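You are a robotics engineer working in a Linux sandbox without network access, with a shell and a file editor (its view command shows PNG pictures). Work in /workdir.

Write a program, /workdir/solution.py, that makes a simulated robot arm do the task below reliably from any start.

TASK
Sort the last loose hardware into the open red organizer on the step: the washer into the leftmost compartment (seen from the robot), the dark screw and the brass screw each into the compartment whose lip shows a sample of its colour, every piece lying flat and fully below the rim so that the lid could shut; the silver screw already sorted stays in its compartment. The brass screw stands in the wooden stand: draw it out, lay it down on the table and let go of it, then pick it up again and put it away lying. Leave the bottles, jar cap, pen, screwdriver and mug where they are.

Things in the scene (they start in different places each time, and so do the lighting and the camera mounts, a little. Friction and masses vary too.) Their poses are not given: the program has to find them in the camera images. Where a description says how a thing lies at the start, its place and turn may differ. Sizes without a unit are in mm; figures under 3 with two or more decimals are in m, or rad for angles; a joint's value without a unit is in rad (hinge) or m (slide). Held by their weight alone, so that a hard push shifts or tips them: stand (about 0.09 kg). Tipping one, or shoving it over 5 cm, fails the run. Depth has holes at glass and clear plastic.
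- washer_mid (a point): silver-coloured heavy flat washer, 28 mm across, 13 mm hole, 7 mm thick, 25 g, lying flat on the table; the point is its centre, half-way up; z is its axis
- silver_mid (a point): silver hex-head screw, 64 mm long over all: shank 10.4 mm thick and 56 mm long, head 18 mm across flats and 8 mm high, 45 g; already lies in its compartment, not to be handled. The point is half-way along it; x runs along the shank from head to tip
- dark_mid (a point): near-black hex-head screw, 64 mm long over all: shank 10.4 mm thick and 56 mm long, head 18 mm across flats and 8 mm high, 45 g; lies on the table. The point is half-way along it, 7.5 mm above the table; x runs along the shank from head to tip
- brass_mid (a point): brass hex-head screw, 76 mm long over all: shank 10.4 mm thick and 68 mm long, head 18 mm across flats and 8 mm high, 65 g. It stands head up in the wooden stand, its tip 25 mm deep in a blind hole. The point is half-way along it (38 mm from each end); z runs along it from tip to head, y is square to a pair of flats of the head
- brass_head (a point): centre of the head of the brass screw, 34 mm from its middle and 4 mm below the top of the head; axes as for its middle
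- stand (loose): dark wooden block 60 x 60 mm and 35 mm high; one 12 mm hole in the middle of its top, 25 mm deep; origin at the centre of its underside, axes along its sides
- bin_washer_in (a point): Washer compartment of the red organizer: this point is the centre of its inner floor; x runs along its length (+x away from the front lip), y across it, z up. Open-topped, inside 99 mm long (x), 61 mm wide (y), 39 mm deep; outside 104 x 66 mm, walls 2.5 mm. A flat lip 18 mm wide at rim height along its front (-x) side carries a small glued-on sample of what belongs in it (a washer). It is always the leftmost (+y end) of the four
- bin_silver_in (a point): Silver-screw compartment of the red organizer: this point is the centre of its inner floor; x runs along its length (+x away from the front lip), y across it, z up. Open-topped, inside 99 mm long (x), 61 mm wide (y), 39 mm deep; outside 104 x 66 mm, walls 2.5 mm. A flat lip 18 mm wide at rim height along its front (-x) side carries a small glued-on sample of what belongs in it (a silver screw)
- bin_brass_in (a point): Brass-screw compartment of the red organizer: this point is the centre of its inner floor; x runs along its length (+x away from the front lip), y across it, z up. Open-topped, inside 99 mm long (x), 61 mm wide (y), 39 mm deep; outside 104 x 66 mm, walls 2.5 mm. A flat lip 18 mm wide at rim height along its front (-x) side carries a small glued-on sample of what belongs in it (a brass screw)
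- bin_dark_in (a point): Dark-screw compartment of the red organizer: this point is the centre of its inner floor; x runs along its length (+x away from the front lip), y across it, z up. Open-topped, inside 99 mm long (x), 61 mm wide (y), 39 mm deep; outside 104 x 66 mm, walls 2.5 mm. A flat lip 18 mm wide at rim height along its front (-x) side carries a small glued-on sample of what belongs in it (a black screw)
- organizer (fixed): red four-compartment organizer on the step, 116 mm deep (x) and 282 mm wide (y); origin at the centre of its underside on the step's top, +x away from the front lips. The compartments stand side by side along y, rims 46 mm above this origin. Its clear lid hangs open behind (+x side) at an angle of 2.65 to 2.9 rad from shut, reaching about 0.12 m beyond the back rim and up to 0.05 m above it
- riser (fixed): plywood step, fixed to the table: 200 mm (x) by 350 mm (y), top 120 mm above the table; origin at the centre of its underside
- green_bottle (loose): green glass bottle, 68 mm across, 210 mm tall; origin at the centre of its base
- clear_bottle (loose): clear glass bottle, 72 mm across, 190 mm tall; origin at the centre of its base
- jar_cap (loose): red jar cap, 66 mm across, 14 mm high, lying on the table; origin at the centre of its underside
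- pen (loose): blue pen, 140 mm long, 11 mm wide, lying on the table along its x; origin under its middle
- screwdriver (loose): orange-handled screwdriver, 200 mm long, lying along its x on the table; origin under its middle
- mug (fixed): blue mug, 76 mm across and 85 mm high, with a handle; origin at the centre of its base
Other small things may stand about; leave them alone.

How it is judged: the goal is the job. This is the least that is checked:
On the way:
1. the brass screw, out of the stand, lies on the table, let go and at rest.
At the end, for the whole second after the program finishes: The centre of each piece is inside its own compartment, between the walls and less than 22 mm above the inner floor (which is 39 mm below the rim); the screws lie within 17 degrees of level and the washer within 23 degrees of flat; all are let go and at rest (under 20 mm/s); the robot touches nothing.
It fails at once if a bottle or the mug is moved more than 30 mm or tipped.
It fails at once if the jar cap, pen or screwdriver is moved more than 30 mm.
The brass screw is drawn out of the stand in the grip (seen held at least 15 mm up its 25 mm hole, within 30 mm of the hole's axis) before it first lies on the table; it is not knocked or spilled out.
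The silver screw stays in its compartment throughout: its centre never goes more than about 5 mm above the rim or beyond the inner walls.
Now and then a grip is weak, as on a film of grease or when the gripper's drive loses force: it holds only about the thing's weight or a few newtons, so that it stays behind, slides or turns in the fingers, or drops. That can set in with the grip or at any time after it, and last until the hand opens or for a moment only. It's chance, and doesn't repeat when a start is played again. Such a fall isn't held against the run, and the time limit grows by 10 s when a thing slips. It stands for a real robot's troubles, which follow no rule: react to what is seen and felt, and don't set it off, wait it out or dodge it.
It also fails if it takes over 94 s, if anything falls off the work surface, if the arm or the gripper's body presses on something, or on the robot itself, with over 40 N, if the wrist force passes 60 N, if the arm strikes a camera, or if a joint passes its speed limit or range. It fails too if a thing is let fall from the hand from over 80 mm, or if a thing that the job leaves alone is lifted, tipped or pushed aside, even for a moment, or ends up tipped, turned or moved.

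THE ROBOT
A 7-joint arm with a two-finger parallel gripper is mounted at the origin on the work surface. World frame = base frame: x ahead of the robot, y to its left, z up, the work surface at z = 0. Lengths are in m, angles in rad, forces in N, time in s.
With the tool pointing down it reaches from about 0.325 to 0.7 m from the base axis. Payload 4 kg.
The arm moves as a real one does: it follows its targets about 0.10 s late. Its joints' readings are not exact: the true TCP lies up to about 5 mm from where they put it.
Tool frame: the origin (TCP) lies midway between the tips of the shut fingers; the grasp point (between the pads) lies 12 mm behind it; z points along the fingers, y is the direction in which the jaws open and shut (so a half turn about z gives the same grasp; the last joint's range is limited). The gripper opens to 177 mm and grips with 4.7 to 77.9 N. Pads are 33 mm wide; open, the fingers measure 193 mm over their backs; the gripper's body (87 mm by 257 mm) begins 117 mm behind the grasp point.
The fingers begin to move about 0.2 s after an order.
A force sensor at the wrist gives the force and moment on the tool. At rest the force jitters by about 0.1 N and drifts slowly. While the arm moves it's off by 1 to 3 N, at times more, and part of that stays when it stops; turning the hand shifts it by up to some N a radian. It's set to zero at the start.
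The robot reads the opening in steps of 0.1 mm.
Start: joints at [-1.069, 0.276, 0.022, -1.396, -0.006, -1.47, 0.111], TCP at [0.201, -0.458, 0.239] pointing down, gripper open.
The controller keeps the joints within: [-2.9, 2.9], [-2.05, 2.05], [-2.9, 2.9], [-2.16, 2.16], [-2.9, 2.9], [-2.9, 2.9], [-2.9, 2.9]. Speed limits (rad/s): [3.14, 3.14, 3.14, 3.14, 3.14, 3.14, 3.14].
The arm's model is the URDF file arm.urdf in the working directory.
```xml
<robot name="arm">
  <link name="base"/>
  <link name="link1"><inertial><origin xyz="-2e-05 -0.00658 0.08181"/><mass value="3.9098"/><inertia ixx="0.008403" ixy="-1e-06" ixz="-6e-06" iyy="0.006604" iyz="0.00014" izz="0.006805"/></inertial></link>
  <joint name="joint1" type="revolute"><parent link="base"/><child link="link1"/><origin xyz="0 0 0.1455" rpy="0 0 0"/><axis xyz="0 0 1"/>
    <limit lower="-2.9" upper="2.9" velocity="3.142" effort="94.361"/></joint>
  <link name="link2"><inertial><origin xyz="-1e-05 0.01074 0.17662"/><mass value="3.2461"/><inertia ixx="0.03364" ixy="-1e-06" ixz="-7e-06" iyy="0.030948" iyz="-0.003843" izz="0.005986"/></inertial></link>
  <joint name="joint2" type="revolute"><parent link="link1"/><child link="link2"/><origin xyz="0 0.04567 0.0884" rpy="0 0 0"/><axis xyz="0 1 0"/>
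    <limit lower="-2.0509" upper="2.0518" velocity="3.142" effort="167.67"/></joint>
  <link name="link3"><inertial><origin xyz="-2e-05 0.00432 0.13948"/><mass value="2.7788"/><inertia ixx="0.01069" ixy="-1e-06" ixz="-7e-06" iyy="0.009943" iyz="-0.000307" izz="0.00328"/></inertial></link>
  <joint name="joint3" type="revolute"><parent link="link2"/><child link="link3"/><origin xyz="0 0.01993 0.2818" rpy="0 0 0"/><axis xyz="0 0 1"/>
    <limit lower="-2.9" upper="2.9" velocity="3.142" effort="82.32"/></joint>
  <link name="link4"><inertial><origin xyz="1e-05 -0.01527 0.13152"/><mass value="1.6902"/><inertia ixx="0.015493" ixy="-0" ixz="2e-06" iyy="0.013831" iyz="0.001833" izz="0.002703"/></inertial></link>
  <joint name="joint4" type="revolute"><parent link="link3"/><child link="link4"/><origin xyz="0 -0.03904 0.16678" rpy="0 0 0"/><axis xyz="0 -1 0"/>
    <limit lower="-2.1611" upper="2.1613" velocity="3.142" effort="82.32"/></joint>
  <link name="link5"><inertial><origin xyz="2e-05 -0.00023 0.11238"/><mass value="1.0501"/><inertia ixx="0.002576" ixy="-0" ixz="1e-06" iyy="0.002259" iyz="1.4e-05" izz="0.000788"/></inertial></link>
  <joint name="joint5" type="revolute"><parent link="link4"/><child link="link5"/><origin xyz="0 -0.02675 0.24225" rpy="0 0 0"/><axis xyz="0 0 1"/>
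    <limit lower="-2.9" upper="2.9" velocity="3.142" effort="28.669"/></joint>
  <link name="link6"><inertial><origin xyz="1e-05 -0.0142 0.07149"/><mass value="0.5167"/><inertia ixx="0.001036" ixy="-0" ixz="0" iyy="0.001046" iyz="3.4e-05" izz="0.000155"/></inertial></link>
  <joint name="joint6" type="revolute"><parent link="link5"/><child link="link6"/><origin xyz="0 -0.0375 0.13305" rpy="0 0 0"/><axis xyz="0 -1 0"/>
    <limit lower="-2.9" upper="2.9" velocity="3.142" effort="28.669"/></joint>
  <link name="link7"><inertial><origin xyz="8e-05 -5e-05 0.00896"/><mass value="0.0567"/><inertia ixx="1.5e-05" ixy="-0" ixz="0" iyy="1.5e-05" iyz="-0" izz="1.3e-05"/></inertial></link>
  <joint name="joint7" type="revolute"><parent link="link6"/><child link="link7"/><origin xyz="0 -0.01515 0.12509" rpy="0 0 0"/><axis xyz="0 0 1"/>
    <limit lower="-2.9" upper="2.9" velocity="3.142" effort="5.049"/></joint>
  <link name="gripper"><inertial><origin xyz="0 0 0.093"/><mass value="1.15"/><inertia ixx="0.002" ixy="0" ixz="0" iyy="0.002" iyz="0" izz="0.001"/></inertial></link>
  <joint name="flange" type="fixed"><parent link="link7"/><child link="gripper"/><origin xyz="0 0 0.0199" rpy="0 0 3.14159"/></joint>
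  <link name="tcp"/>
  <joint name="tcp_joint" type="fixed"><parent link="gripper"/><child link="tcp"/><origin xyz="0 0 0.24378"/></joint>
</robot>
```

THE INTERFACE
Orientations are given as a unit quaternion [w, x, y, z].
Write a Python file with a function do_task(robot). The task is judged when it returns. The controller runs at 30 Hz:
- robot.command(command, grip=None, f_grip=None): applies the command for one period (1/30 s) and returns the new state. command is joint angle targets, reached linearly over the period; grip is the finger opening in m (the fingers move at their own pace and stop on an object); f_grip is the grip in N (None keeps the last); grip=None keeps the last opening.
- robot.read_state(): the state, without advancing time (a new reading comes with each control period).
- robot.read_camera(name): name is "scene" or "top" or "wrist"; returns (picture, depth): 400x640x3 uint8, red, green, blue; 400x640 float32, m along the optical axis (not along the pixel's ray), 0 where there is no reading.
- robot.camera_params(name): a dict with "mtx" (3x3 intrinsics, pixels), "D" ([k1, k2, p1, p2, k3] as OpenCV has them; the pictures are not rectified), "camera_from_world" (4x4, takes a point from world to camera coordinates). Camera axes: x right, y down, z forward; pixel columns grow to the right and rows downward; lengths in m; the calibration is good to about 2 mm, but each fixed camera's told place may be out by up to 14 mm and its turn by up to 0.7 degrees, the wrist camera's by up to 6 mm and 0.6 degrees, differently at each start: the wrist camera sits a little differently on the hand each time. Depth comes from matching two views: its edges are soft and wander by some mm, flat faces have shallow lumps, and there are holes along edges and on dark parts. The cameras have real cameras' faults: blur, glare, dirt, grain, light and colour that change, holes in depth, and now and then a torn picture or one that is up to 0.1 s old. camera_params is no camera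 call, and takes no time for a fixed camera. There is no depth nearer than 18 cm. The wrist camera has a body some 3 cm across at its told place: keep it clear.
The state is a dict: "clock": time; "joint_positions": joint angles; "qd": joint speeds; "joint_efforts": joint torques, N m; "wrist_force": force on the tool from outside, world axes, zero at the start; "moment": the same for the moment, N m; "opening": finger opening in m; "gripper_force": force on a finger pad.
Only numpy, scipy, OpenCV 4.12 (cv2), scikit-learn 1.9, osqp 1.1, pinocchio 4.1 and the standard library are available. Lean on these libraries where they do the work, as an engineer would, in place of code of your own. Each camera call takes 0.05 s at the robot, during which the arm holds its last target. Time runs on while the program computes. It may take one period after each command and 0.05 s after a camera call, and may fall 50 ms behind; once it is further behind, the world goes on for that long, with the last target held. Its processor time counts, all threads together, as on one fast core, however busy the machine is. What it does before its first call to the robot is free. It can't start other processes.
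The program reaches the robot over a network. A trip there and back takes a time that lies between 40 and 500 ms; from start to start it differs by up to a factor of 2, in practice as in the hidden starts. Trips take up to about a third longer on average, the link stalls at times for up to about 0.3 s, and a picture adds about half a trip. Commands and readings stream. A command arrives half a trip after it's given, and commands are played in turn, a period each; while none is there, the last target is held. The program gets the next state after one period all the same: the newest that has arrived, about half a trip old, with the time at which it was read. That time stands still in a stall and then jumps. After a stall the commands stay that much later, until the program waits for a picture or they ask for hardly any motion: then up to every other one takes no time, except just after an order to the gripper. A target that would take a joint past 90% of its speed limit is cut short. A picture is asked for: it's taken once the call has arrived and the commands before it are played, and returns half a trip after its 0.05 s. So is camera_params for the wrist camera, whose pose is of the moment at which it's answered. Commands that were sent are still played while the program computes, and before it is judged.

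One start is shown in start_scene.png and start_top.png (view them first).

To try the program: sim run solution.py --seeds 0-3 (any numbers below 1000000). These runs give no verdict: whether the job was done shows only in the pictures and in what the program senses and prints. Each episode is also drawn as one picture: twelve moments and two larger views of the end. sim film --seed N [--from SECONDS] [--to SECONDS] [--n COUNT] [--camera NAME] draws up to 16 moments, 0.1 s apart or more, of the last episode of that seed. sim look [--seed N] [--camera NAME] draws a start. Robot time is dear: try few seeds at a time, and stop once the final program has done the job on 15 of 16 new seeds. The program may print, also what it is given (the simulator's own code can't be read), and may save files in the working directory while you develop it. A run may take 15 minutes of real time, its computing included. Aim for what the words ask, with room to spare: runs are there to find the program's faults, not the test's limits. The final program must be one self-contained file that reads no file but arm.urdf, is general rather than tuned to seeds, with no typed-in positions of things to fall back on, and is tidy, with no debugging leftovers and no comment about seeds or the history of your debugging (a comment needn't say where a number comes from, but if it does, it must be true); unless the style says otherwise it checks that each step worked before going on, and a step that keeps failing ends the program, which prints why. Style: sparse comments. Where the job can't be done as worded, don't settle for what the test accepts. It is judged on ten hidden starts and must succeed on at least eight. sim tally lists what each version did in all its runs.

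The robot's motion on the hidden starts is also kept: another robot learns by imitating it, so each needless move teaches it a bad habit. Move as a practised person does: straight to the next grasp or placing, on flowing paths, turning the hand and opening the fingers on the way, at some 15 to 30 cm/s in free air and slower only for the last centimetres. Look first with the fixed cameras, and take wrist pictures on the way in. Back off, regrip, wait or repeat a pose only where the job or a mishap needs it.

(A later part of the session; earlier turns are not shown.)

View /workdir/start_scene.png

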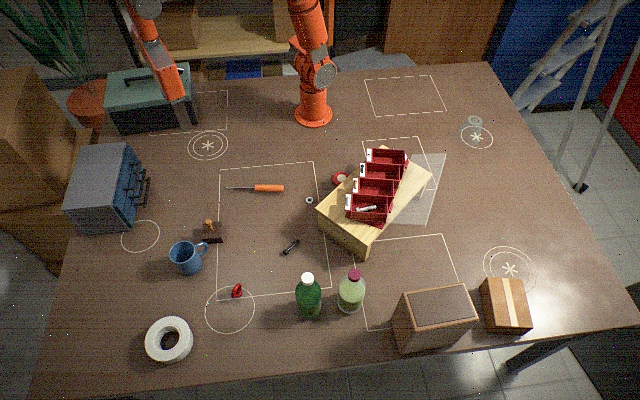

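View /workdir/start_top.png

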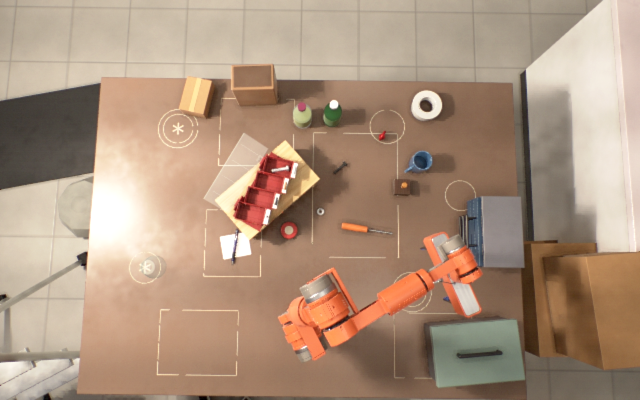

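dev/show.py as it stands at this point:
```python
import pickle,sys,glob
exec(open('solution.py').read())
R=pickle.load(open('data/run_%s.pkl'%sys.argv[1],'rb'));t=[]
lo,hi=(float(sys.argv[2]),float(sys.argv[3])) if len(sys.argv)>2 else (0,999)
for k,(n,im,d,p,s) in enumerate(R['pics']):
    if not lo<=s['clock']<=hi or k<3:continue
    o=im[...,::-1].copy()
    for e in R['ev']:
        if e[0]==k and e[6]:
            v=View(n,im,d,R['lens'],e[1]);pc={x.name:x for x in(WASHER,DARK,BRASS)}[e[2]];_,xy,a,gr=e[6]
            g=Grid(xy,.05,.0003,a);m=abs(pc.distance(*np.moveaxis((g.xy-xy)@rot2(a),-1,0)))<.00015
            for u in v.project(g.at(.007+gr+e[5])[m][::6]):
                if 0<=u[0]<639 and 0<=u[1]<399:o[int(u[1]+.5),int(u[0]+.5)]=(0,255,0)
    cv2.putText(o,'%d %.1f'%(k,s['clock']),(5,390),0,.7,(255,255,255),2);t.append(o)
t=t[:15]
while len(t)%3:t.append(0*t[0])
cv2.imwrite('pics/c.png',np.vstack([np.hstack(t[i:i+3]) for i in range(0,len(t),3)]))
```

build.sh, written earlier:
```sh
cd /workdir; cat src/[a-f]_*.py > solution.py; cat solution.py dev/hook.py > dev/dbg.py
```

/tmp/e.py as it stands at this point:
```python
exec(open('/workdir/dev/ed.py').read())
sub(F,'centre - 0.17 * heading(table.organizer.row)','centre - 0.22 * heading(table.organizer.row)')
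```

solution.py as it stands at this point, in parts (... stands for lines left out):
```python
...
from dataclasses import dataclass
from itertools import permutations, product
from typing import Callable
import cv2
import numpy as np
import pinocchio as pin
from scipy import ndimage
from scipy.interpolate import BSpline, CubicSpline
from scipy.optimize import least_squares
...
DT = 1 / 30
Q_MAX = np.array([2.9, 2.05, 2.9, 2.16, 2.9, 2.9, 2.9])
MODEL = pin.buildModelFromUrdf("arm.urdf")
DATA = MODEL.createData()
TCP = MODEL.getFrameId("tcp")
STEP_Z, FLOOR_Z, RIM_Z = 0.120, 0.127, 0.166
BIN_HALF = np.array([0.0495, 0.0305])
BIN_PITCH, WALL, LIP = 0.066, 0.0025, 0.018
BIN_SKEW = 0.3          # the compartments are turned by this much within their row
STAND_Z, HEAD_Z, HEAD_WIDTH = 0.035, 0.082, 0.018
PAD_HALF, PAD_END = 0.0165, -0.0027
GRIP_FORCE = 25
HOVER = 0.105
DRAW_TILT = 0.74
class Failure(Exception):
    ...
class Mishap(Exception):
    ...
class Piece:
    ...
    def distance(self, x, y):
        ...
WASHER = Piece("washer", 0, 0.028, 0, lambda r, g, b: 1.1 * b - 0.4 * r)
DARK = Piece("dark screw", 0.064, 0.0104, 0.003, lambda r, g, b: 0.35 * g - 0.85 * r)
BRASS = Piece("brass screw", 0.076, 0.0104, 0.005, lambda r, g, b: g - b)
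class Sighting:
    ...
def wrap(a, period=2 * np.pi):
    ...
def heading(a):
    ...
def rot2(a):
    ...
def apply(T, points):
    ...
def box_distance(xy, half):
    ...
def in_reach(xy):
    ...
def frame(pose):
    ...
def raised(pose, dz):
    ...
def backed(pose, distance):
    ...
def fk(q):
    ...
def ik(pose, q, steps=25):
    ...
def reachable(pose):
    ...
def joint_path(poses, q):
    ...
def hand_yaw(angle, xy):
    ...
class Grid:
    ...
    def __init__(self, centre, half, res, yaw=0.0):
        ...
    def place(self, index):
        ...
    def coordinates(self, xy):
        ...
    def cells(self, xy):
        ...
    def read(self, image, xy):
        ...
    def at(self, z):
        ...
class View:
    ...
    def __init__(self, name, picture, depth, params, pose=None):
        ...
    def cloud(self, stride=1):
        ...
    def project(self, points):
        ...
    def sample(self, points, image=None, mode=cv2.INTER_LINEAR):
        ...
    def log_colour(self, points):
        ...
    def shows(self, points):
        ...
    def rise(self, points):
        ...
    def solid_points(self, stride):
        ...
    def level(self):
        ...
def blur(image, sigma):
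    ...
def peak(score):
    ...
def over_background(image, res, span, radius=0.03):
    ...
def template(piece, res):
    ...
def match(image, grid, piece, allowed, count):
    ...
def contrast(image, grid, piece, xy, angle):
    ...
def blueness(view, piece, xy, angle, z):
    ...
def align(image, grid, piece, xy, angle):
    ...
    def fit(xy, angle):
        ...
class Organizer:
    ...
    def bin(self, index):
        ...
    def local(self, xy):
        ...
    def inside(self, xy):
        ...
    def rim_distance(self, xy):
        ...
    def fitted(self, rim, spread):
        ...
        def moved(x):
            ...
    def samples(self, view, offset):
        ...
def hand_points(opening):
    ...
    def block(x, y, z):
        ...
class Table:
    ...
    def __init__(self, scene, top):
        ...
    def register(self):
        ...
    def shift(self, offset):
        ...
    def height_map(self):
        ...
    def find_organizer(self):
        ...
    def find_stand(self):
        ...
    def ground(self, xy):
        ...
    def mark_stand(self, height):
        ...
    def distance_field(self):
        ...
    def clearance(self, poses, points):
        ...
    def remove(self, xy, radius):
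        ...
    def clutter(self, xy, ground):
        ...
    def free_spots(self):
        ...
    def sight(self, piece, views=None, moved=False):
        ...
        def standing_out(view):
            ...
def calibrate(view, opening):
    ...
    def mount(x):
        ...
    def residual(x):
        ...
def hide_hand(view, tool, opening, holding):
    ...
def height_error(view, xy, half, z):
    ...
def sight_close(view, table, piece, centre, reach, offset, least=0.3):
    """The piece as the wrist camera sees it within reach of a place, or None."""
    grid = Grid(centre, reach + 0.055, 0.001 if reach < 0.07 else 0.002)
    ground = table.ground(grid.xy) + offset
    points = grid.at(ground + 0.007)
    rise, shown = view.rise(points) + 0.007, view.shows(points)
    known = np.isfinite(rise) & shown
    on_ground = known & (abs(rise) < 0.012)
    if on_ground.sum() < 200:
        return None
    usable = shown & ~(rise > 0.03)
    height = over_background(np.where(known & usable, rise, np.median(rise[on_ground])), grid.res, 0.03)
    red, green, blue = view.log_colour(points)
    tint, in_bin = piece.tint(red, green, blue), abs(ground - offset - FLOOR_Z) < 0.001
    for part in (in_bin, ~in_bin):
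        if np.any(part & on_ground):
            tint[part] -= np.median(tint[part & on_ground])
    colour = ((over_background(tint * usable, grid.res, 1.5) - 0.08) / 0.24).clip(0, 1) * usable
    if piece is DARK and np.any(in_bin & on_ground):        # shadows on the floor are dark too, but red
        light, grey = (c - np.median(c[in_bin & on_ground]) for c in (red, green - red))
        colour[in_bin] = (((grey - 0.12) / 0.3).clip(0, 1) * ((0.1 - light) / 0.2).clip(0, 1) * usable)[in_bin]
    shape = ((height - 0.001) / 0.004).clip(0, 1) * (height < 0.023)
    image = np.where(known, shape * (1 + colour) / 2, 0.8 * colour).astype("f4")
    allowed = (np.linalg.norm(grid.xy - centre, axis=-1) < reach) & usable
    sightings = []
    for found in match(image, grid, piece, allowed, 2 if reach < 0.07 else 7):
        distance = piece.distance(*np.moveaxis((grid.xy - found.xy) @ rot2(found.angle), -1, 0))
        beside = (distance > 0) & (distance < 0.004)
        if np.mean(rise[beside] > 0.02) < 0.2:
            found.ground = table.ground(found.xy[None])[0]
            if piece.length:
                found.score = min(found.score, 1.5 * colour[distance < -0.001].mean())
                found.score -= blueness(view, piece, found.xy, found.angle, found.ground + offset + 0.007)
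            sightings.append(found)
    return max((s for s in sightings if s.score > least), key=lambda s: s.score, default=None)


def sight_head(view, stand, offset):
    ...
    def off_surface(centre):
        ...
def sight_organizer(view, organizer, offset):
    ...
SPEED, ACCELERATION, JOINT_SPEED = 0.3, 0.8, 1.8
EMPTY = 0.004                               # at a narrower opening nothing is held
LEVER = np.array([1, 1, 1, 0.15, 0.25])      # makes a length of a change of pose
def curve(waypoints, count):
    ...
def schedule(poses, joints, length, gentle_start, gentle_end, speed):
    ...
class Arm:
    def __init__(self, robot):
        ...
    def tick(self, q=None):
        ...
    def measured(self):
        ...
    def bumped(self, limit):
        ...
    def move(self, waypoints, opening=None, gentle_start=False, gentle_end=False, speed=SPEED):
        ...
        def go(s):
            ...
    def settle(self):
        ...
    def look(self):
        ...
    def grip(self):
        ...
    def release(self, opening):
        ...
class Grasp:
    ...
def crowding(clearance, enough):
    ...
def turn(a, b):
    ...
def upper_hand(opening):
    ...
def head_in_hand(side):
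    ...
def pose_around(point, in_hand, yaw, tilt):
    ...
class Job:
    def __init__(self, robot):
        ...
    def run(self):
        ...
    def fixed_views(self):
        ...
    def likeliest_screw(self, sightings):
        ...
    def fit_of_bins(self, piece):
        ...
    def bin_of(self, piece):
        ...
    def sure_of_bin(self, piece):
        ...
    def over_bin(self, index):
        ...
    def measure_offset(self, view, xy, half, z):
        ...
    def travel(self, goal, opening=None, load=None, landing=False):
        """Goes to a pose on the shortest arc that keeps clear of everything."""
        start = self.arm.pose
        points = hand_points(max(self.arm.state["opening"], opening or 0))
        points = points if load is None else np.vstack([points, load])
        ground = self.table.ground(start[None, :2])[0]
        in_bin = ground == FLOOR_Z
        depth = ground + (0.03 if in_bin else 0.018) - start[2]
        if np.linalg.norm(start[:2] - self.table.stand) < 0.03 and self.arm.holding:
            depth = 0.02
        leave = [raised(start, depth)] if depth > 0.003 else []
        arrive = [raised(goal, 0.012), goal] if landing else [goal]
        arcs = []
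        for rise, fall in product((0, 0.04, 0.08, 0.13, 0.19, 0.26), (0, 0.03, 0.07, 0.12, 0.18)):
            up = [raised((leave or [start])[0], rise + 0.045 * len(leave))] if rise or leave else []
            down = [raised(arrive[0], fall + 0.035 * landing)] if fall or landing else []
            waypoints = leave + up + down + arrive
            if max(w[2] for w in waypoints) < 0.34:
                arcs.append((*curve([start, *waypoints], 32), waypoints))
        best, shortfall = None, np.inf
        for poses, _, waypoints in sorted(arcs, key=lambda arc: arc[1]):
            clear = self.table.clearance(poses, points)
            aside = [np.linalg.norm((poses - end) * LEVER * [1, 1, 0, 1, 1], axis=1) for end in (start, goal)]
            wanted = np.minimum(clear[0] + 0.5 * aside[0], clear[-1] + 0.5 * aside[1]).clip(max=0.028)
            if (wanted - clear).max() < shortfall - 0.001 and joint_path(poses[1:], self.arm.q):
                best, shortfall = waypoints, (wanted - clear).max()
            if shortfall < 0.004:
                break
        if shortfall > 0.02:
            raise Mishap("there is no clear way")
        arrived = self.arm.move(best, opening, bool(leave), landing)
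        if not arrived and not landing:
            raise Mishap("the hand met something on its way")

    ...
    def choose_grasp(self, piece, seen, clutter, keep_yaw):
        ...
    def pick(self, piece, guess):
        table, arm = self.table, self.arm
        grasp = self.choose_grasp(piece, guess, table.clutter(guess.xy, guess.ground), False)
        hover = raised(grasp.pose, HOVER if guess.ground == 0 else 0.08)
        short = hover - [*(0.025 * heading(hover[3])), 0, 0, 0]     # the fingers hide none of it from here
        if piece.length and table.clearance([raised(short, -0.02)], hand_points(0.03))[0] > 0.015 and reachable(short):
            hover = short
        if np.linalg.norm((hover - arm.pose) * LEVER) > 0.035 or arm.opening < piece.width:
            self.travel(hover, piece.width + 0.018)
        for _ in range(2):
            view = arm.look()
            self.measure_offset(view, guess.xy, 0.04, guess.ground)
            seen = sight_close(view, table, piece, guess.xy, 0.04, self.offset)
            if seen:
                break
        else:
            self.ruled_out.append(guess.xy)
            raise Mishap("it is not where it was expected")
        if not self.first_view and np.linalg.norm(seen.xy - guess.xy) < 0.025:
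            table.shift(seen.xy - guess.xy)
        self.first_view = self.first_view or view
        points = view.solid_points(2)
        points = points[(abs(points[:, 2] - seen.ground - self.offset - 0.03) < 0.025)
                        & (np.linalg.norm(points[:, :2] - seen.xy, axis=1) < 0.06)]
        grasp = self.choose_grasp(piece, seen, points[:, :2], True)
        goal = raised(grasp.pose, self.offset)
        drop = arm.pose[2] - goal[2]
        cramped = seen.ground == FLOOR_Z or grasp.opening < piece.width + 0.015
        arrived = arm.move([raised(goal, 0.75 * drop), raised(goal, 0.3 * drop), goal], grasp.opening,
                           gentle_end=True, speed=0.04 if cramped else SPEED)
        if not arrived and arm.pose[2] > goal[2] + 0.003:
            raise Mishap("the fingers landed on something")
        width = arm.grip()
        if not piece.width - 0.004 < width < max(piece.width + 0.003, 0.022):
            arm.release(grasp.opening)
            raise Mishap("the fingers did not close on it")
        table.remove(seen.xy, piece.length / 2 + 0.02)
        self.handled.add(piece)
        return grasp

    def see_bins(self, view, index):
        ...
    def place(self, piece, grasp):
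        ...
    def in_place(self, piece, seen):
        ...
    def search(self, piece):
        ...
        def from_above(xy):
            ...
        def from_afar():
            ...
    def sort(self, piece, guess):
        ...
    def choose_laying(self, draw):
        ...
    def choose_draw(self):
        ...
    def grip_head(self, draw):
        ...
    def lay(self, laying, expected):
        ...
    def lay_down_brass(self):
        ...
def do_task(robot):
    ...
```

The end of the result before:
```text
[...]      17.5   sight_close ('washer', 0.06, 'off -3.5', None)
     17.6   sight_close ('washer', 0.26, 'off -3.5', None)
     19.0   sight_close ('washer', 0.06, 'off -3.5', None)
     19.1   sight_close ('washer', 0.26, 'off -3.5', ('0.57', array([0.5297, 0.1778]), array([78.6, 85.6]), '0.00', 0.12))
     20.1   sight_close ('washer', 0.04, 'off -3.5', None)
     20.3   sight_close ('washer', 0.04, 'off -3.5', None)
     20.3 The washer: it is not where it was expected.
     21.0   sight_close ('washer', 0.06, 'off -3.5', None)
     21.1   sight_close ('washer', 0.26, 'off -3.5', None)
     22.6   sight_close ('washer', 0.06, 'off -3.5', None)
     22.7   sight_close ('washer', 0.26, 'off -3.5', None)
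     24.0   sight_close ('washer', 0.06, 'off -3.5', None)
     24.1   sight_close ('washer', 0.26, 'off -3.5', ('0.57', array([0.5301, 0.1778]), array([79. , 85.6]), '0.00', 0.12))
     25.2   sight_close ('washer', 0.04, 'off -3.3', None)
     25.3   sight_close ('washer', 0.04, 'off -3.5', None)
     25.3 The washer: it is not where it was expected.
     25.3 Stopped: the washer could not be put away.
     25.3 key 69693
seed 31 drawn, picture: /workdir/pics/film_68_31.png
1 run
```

```bash
cd /workdir && export OMP_NUM_THREADS=1 && python dev/show.py 69693 8 15.25; cat dev/replay.py
```

View /workdir/pics/c.png

```text
import pickle,sys,glob
exec(open('solution.py').read())
np.set_printoptions(precision=4,suppress=True,linewidth=200,legacy='1.25')
_m=match;IM=[]
def match(image,grid,piece,allowed,count):
    r=_m(image,grid,piece,allowed,count);IM.append((image,[round(float(x.score),2) for x in r]));return r
def load(key):
    R=pickle.load(open('data/run_%s.pkl'%key,'rb'));P=R['pics']
    return R,Table(View('scene',*P[0][1:4]),View('top',*P[1][1:4]))
if __name__=='__main__':
  t=[]
  for key in sys.argv[1:]:
    R,S=load(key);first=True
    for k,pose,name,c,reach,off,res in R['ev']:
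        n,im,d,p,s=R['pics'][k];v=View(n,im,d,R['lens'],pose);hide_hand(v,fk(s['joint_positions']),s['opening'],False)
        pc={x.name:x for x in(WASHER,DARK,BRASS)}[name]
        if first and res:S.shift(res[1]-c);first=False
        if np.linalg.norm(c-S.organizer.centre)<.15:S.organizer=sight_organizer(v,S.organizer,off) or S.organizer
        IM.clear();r=sight_close(v,S,pc,c,reach,off)
        P=v.solid_points(2)
        if r:
            P=P[(abs(P[:,2]-r.ground-off-.03)<.025)&(np.linalg.norm(P[:,:2]-r.xy,axis=1)<.04)];dd=pc.distance(*((P[:,:2]-r.xy)@rot2(r.angle)).T)
        print(key,k,name,reach,res and round(res[0],2),r and (round(r.score,2),r.xy),IM and IM[-1][1],r and np.histogram(dd,[.003,.005,.007,.009,.012,.02])[0])
        if IM:
            e=cv2.resize((IM[-1][0]*255).astype('u1'),(240,240),interpolation=cv2.INTER_AREA);cv2.putText(e,'%s %d'%(key,k),(2,14),0,.5,255);t.append(e)
  while len(t)%8:t.append(0*t[0])
  cv2.imwrite('pics/c.png',np.vstack([np.hstack(t[i:i+8]) for i in range(0,len(t),8)]))
```

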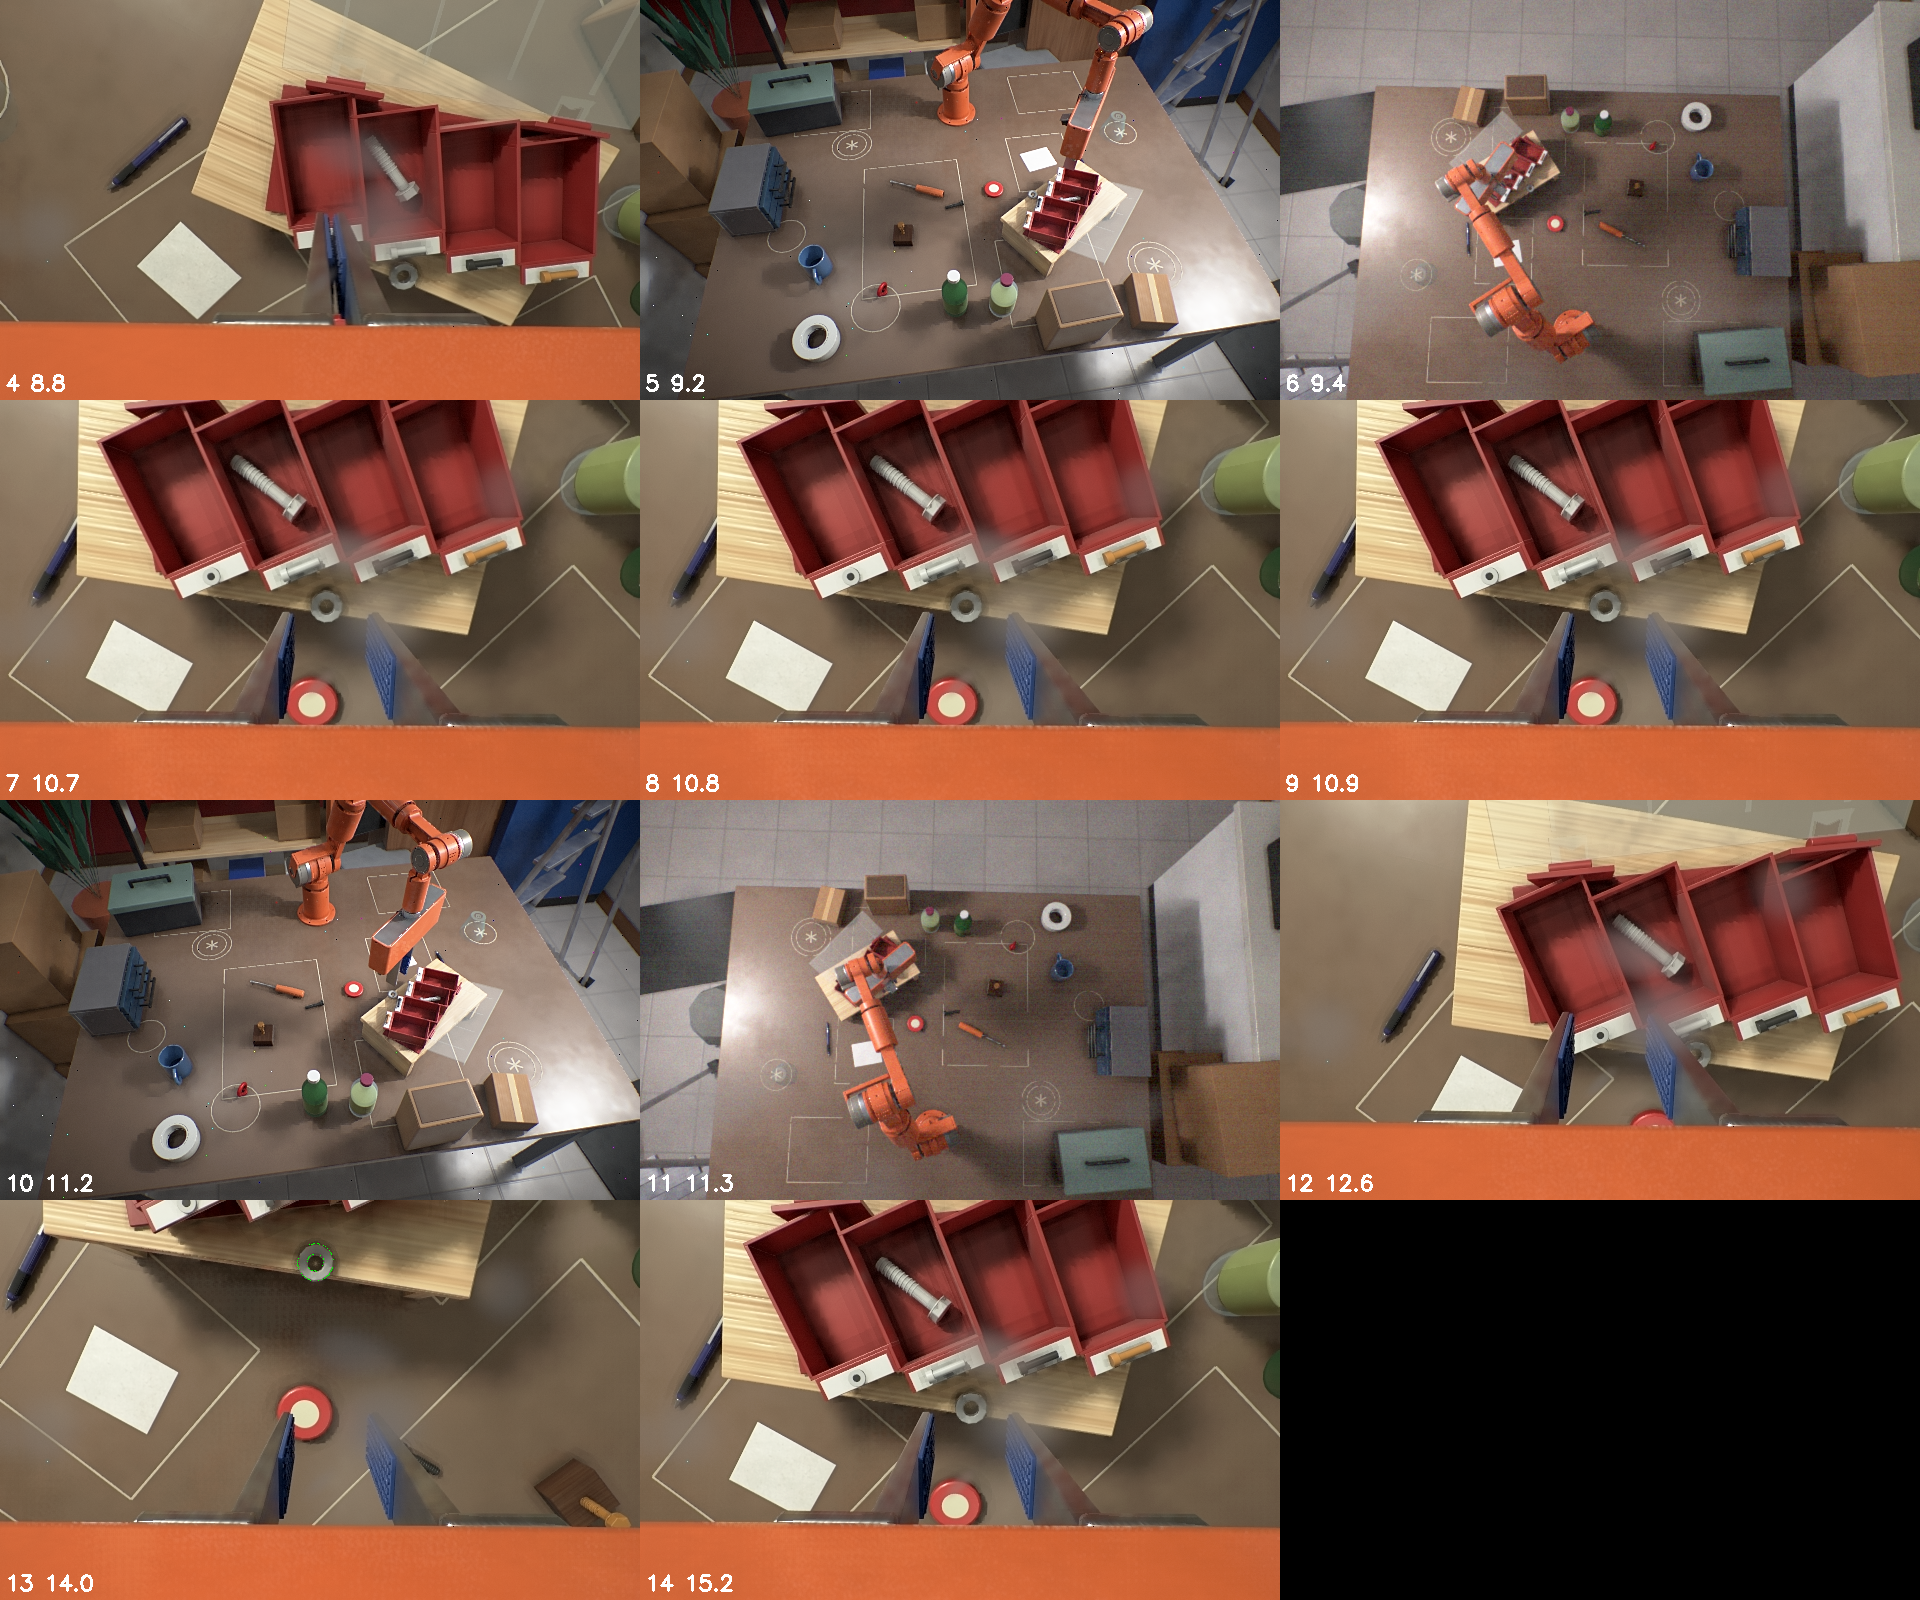

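```bash
cd /workdir && export OMP_NUM_THREADS=1 && python dev/replay.py 69693 | head -20
```

View /workdir/pics/c.png

```text
69693 3 washer 0.04 0.99 (0.99, array([ 0.634 , -0.1786])) [0.99] [0 0 0 0 0]
69693 4 washer 0.06 None None [-0.01, -0.03] None
69693 4 washer 0.26 None None [-0.63, -0.34, -0.42, 0.04, 0.05, -0.31, 0.19] None
69693 7 washer 0.04 None None [0.47] None
69693 8 washer 0.04 None None [0.3, -0.32] None
69693 9 washer 0.06 None None [0.41, 0.06] None
69693 9 washer 0.26 None None [0.29, -0.25, -0.29, -0.53, -0.05, 0.02, -0.15] None
69693 12 washer 0.06 None None [-0.62, 0.11] None
69693 12 washer 0.26 None None [-0.65, -0.34, -0.44, -0.39, -0.46, 0.06, 0.16] None
69693 13 washer 0.06 None None [-0.04, -0.17] None
69693 13 washer 0.26 0.54 (0.54, array([0.5295, 0.1778])) [0.54, -0.04, -0.09, -0.15, -0.1, 0.03, -0.09] [0 0 0 0 0]
69693 14 washer 0.04 None None [0.2] None
69693 15 washer 0.04 None None [0.22, -0.23] None
69693 16 washer 0.06 None None [0.3, -0.04] None
69693 16 washer 0.26 None None [0.0, 0.38, -0.25, -0.54, 0.04, 0.01, -0.27] None
69693 19 washer 0.06 None None [-0.68, 0.01] None
69693 19 washer 0.26 None None [-0.25, -0.66, -0.47, -0.22, 0.07, -0.33, -0.2] None
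69693 20 washer 0.06 None None [-0.16, -0.0] None
69693 20 washer 0.26 0.57 (0.57, array([0.5297, 0.1778])) [0.57, -0.01, -0.17, -0.19, -0.12, -0.21, -0.06] [0 0 0 0 0]
69693 21 washer 0.04 None None [0.29, -0.19] None
```

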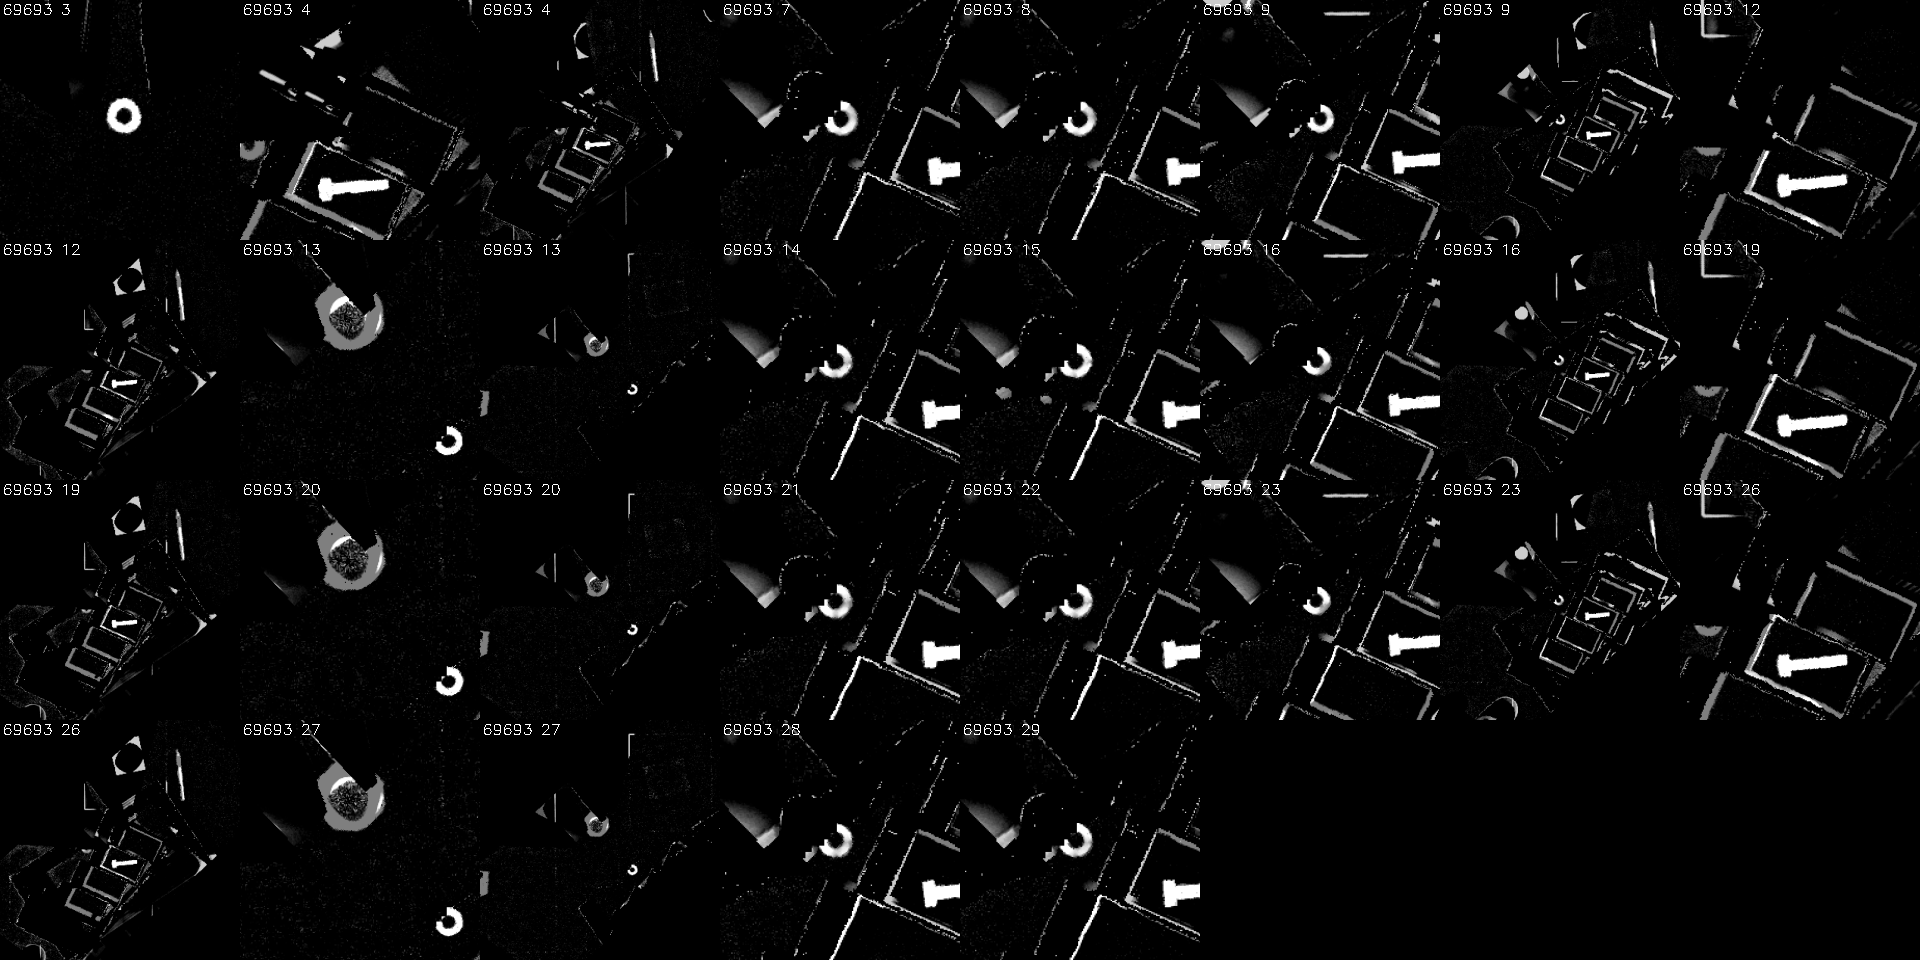

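```bash
cd /workdir && export OMP_NUM_THREADS=1 && cat > /tmp/e.py <<'EOF'
exec(open('/workdir/dev/ed.py').read())
sub(D,'''    ground = table.ground(grid.xy) + offset
    points = grid.at(ground + 0.007)
''','''    ground = table.ground(grid.xy)
    by_step = (ground == 0) & (ndimage.maximum_filter(ground, round(0.04 / grid.res)) > 0)
    if by_step.any():       # the height map is too coarse for a piece on the step's very edge
        ground[by_step & (abs(view.rise(grid.at(STEP_Z + offset + 0.007))) < 0.012)] = STEP_Z
    points = grid.at(ground + offset + 0.007)
''')
sub(D,'abs(ground - offset - FLOOR_Z) < 0.001','ground == FLOOR_Z')
sub(D,'found.ground = table.ground(found.xy[None])[0]','found.ground = np.quantile(ground[distance < 0], 0.5, method="lower")')
EOF
cp solution.py /tmp/old.py; K=$(ls -t data/run_*.pkl | head -24 | sed 's/.*run_//;s/.pkl//'); python dev/replay.py $K > /tmp/r0.txt; python /tmp/e.py; sh dev/build.sh; python dev/replay.py $K > /tmp/r1.txt; wc -l /tmp/r1.txt; diff /tmp/r0.txt /tmp/r1.txt | grep '^>' | cut -c1-150
```

```text
155 /tmp/r1.txt
> 69693 4 washer 0.26 None None [-0.63, -0.34, -0.45, 0.26, 0.04, 0.08, -0.31] None
> 69693 7 washer 0.04 None None [0.84] None
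> 69693 8 washer 0.04 None None [0.83, -0.32] None
> 69693 9 washer 0.06 None None [0.89, 0.07] None
> 69693 9 washer 0.26 None None [0.83, -0.25, -0.28, -0.53, -0.05, 0.02, -0.15] None
> 69693 13 washer 0.26 0.54 (0.97, array([0.5291, 0.1778])) [0.97, -0.04, -0.09, -0.16, -0.1, 0.03, -0.09] [0 0 0 0 0]
> 69693 14 washer 0.04 None None [0.81] None
> 69693 15 washer 0.04 None None [0.87, -0.23] None
> 69693 16 washer 0.06 None None [0.85, -0.0] None
> 69693 16 washer 0.26 None None [0.79, 0.0, -0.24, -0.54, 0.04, 0.01, -0.27] None
> 69693 20 washer 0.26 0.57 (1.0, array([0.5297, 0.1778])) [1.0, -0.01, -0.17, -0.19, -0.12, -0.21, -0.08] [0 0 0 0 0]
> 69693 21 washer 0.04 None None [0.8, -0.19] None
> 69693 22 washer 0.04 None None [0.82, -0.01] None
> 69693 23 washer 0.06 None None [0.88, -0.0] None
> 69693 23 washer 0.26 None None [0.8, -0.0, -0.35, -0.67, 0.05, 0.1, -0.27] None
> 69693 27 washer 0.26 0.57 (0.97, array([0.5301, 0.1778])) [0.97, -0.1, -0.17, -0.24, 0.07, -0.13, -0.1] [0 0 0 0 0]
> 69693 28 washer 0.04 None None [0.78] None
> 69693 29 washer 0.04 None None [0.77] None
> 12941 6 dark screw 0.04 0.76 (0.77, array([ 0.4759, -0.007 ])) [0.77, -0.59] [0 0 0 0 0]
> 12941 11 brass screw 0.26 None None [0.13, 0.03, -0.03, 0.2, -0.1, 0.07, -0.36] None
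> 45862 4 washer 0.26 None None [-0.0, -0.47, -0.47, -0.24, -0.02, 0.14, -0.08] None
> 41766 6 dark screw 0.04 0.5 (0.53, array([ 0.4792, -0.0086])) [0.53, -0.09] [0 0 0 0 0]
> 34066 11 dark screw 0.26 None None [-0.13, 0.1, -0.0, 0.16, -0.0, -0.05, -0.08] None
```

```bash
cd /workdir && export OMP_NUM_THREADS=1 && cat > /tmp/e.py <<'EOF'
exec(open('/workdir/dev/ed.py').read())
sub(D,'''        beside = (distance > 0) & (distance < 0.004)
        if np.mean(rise[beside] > 0.02) < 0.2:
            found.ground = np.quantile(ground[distance < 0], 0.5, method="lower")
''','''        found.ground = np.quantile(ground[distance < 0], 0.5, method="lower")
        beside = (distance > 0) & (distance < 0.004)
        if np.mean((rise[beside] > 0.02) & (ground[beside] >= found.ground - 0.01)) < 0.2:
''')
EOF
K=$(ls -t data/run_*.pkl | head -24 | sed 's/.*run_//;s/.pkl//'); python /tmp/e.py; sh dev/build.sh; python dev/replay.py $K > /tmp/r1.txt; diff /tmp/r0.txt /tmp/r1.txt | grep '^>' | cut -c1-150;  inj(){ sed "s/^INJECT=\[\]/INJECT=$2/" dev/dbg.py > dev/inj$1.py; sim run dev/inj$1.py --seeds $1 > /tmp/i$1.txt; cat /tmp/i$1.txt; }; inj 31 "[(1,2.35,'drop')]"
```

```text
> 69693 4 washer 0.26 None None [-0.63, -0.34, -0.45, 0.26, 0.04, 0.08, -0.31] None
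> 69693 7 washer 0.04 None (0.84, array([0.5306, 0.1756])) [0.84] [0 0 0 0 0]
> 69693 8 washer 0.04 None (0.83, array([0.5306, 0.174 ])) [0.83, -0.32] [0 0 0 0 0]
> 69693 9 washer 0.06 None (0.89, array([0.5306, 0.1746])) [0.89, 0.07] [0 0 0 0 0]
> 69693 9 washer 0.26 None (0.83, array([0.5302, 0.175 ])) [0.83, -0.25, -0.28, -0.53, -0.05, 0.02, -0.15] [0 0 0 0 0]
> 69693 13 washer 0.26 0.54 (0.97, array([0.5291, 0.1778])) [0.97, -0.04, -0.09, -0.16, -0.1, 0.03, -0.09] [0 0 0 0 0]
> 69693 14 washer 0.04 None (0.81, array([0.5305, 0.1738])) [0.81] [0 0 0 0 0]
> 69693 15 washer 0.04 None (0.87, array([0.5305, 0.1742])) [0.87, -0.23] [0 0 0 0 0]
> 69693 16 washer 0.06 None (0.85, array([0.5305, 0.1744])) [0.85, -0.0] [0 0 0 0 0]
> 69693 16 washer 0.26 None (0.79, array([0.5305, 0.1744])) [0.79, 0.0, -0.24, -0.54, 0.04, 0.01, -0.27] [0 0 0 0 0]
> 69693 20 washer 0.26 0.57 (1.0, array([0.5297, 0.1778])) [1.0, -0.01, -0.17, -0.19, -0.12, -0.21, -0.08] [0 0 0 0 0]
> 69693 21 washer 0.04 None (0.8, array([0.5307, 0.1742])) [0.8, -0.19] [0 0 0 0 0]
> 69693 22 washer 0.04 None (0.82, array([0.5303, 0.1744])) [0.82, -0.01] [0 0 0 0 0]
> 69693 23 washer 0.06 None (0.88, array([0.5303, 0.1742])) [0.88, -0.0] [0 0 0 0 0]
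> 69693 23 washer 0.26 None (0.8, array([0.5303, 0.1742])) [0.8, -0.0, -0.35, -0.67, 0.05, 0.1, -0.27] [0 0 0 0 0]
> 69693 27 washer 0.26 0.57 (0.97, array([0.5301, 0.1778])) [0.97, -0.1, -0.17, -0.24, 0.07, -0.13, -0.1] [0 0 0 0 0]
> 69693 28 washer 0.04 None (0.78, array([0.5305, 0.1744])) [0.78] [0 0 0 0 0]
> 69693 29 washer 0.04 None (0.77, array([0.5305, 0.1744])) [0.77] [0 0 0 0 0]
> 12941 6 dark screw 0.04 0.76 (0.77, array([ 0.4759, -0.007 ])) [0.77, -0.59] [0 0 0 0 0]
> 12941 11 brass screw 0.26 None None [0.13, 0.03, -0.03, 0.2, -0.1, 0.07, -0.36] None
> 45862 4 washer 0.26 None None [-0.0, -0.47, -0.47, -0.24, -0.02, 0.14, -0.08] None
> 41766 6 dark screw 0.04 0.5 (0.53, array([ 0.4792, -0.0086])) [0.53, -0.09] [0 0 0 0 0]
> 34066 11 dark screw 0.26 None None [-0.13, 0.1, -0.0, 0.16, -0.0, -0.05, -0.08] None
seed 31: ran (48.73 s, 1.33 s of it while the program computed)
  peaks (forces smoothed over 0.04 s; joint_speed as a share of its limit): {'wrist_N': 13.32, 'joint_speed': 0.52}
  printed:
      4.0   sight_close ('washer', 0.04, 'off -4.4', ('0.99', array([ 0.634 , -0.1782]), array([-3. ,  3.4]), '0.00', 0.0))
      4.0   choose_grasp (array([ 0.634 , -0.1782,  0.002 ,  0.1554,  0.    ]), 0.046, array([0.04], dtype=float32))
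      5.7   grip (0.026418, 25.0)
       INJECT drop [0.5512 0.121  0.1879]
      8.4 The washer: it slipped out of the fingers.
      8.9   sight_close ('washer', 0.06, 'off -4.4', None)
      8.9   sight_close ('washer', 0.26, 'off -4.4', ('0.37', array([0.4769, 0.2092]), array([-30. , -71.6]), '0.00', 0.0))
     11.2   sight_close ('washer', 0.04, 'off -4.2', None)
     12.4   sight_close ('washer', 0.04, 'off -4.2', None)
     12.4 The washer: it is not where it was expected.
     13.7   sight_close ('washer', 0.06, 'off -4.2', None)
     13.8   sight_close ('washer', 0.26, 'off -4.2', ('0.85', array([0.5306, 0.164 ]), array([ 48.4, -50. ]), '0.00', 0.12))
     14.7   sight_close ('washer', 0.04, 'off -3.6', ('0.98', array([0.531, 0.164]), array([0.4, 0. ]), '0.00', 0.12))
     14.8   choose_grasp (array([0.531 , 0.164 , 0.122 , 0.7369, 0.    ]), 0.046, array([0.0184], dtype=float32))
     16.3   grip (0.026196, 25.0)
     17.7   see_bins (True, 0, 'off -4.4', [[-0.8, 1.0, -0.7], [-1.0, -0.8, 1.0]])
     19.6   sight_close ('washer', 0.025, 'off -4.4', ('0.74', array([0.524 , 0.3185]), array([0., 0.]), '0.00', 0.127))
     22.7   sight_close ('dark screw', 0.04, 'off -3.4', ('0.68', array([ 0.4589, -0.0628]), array([-0.6812,  5.4673]), '4.89', 0.0))
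     22.7   choose_grasp (array([ 0.4584, -0.0598,  0.002 ,  1.7456,  0.    ]), 0.028, array([0.0396], dtype=float32))
     24.5   grip (0.009879, 25.0)
     27.3   see_bins (True, 2, 'off -5.1', [[-1.6, 1.0, -0.7], [-2.0, -0.8, 1.0]])
     29.0   sight_close ('dark screw', 0.025, 'off -5.1', ('0.80', array([0.6216, 0.2272]), array([-0.6274, -1.92  ]), '4.28', 0.127))
     29.0   choose_draw (array([ 0.5555, -0.2372,  0.0704,  0.3591, -0.74  ]), array([ 0.5032, -0.1313,  0.013 ,  0.7591,  0.74  ]))
     32.6   sight_head (array([ 0.5598, -0.2365,  0.0778]), array([2.8487, 0.0514]))
     34.1   grip (0.017649, 25.0)
     39.6   sight_close ('brass screw', 0.04, 'off -3.7', ('0.61', array([ 0.4853, -0.1437]), array([-1.7071,  2.8586]), '3.94', 0.0))
     39.6   choose_grasp (array([ 0.4888, -0.1402,  0.002 ,  0.7974,  0.    ]), 0.028, array([0.04], dtype=float32))
     41.3   grip (0.009879, 25.0)
     44.5   see_bins (True, 3, 'off -3.7', [[-2.3, 1.8, -0.7], [-2.8, -1.5, 1.0]])
     46.2   sight_close ('brass screw', 0.025, 'off -3.7', ('0.46', array([0.6705, 0.1837]), array([-0.706 , -0.7964]), '4.33', 0.127))
     47.4 Each piece was seen lying in its compartment.
     47.4 key 69693
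seed 31 drawn, picture: /workdir/pics/film_69_31.png
1 run
```

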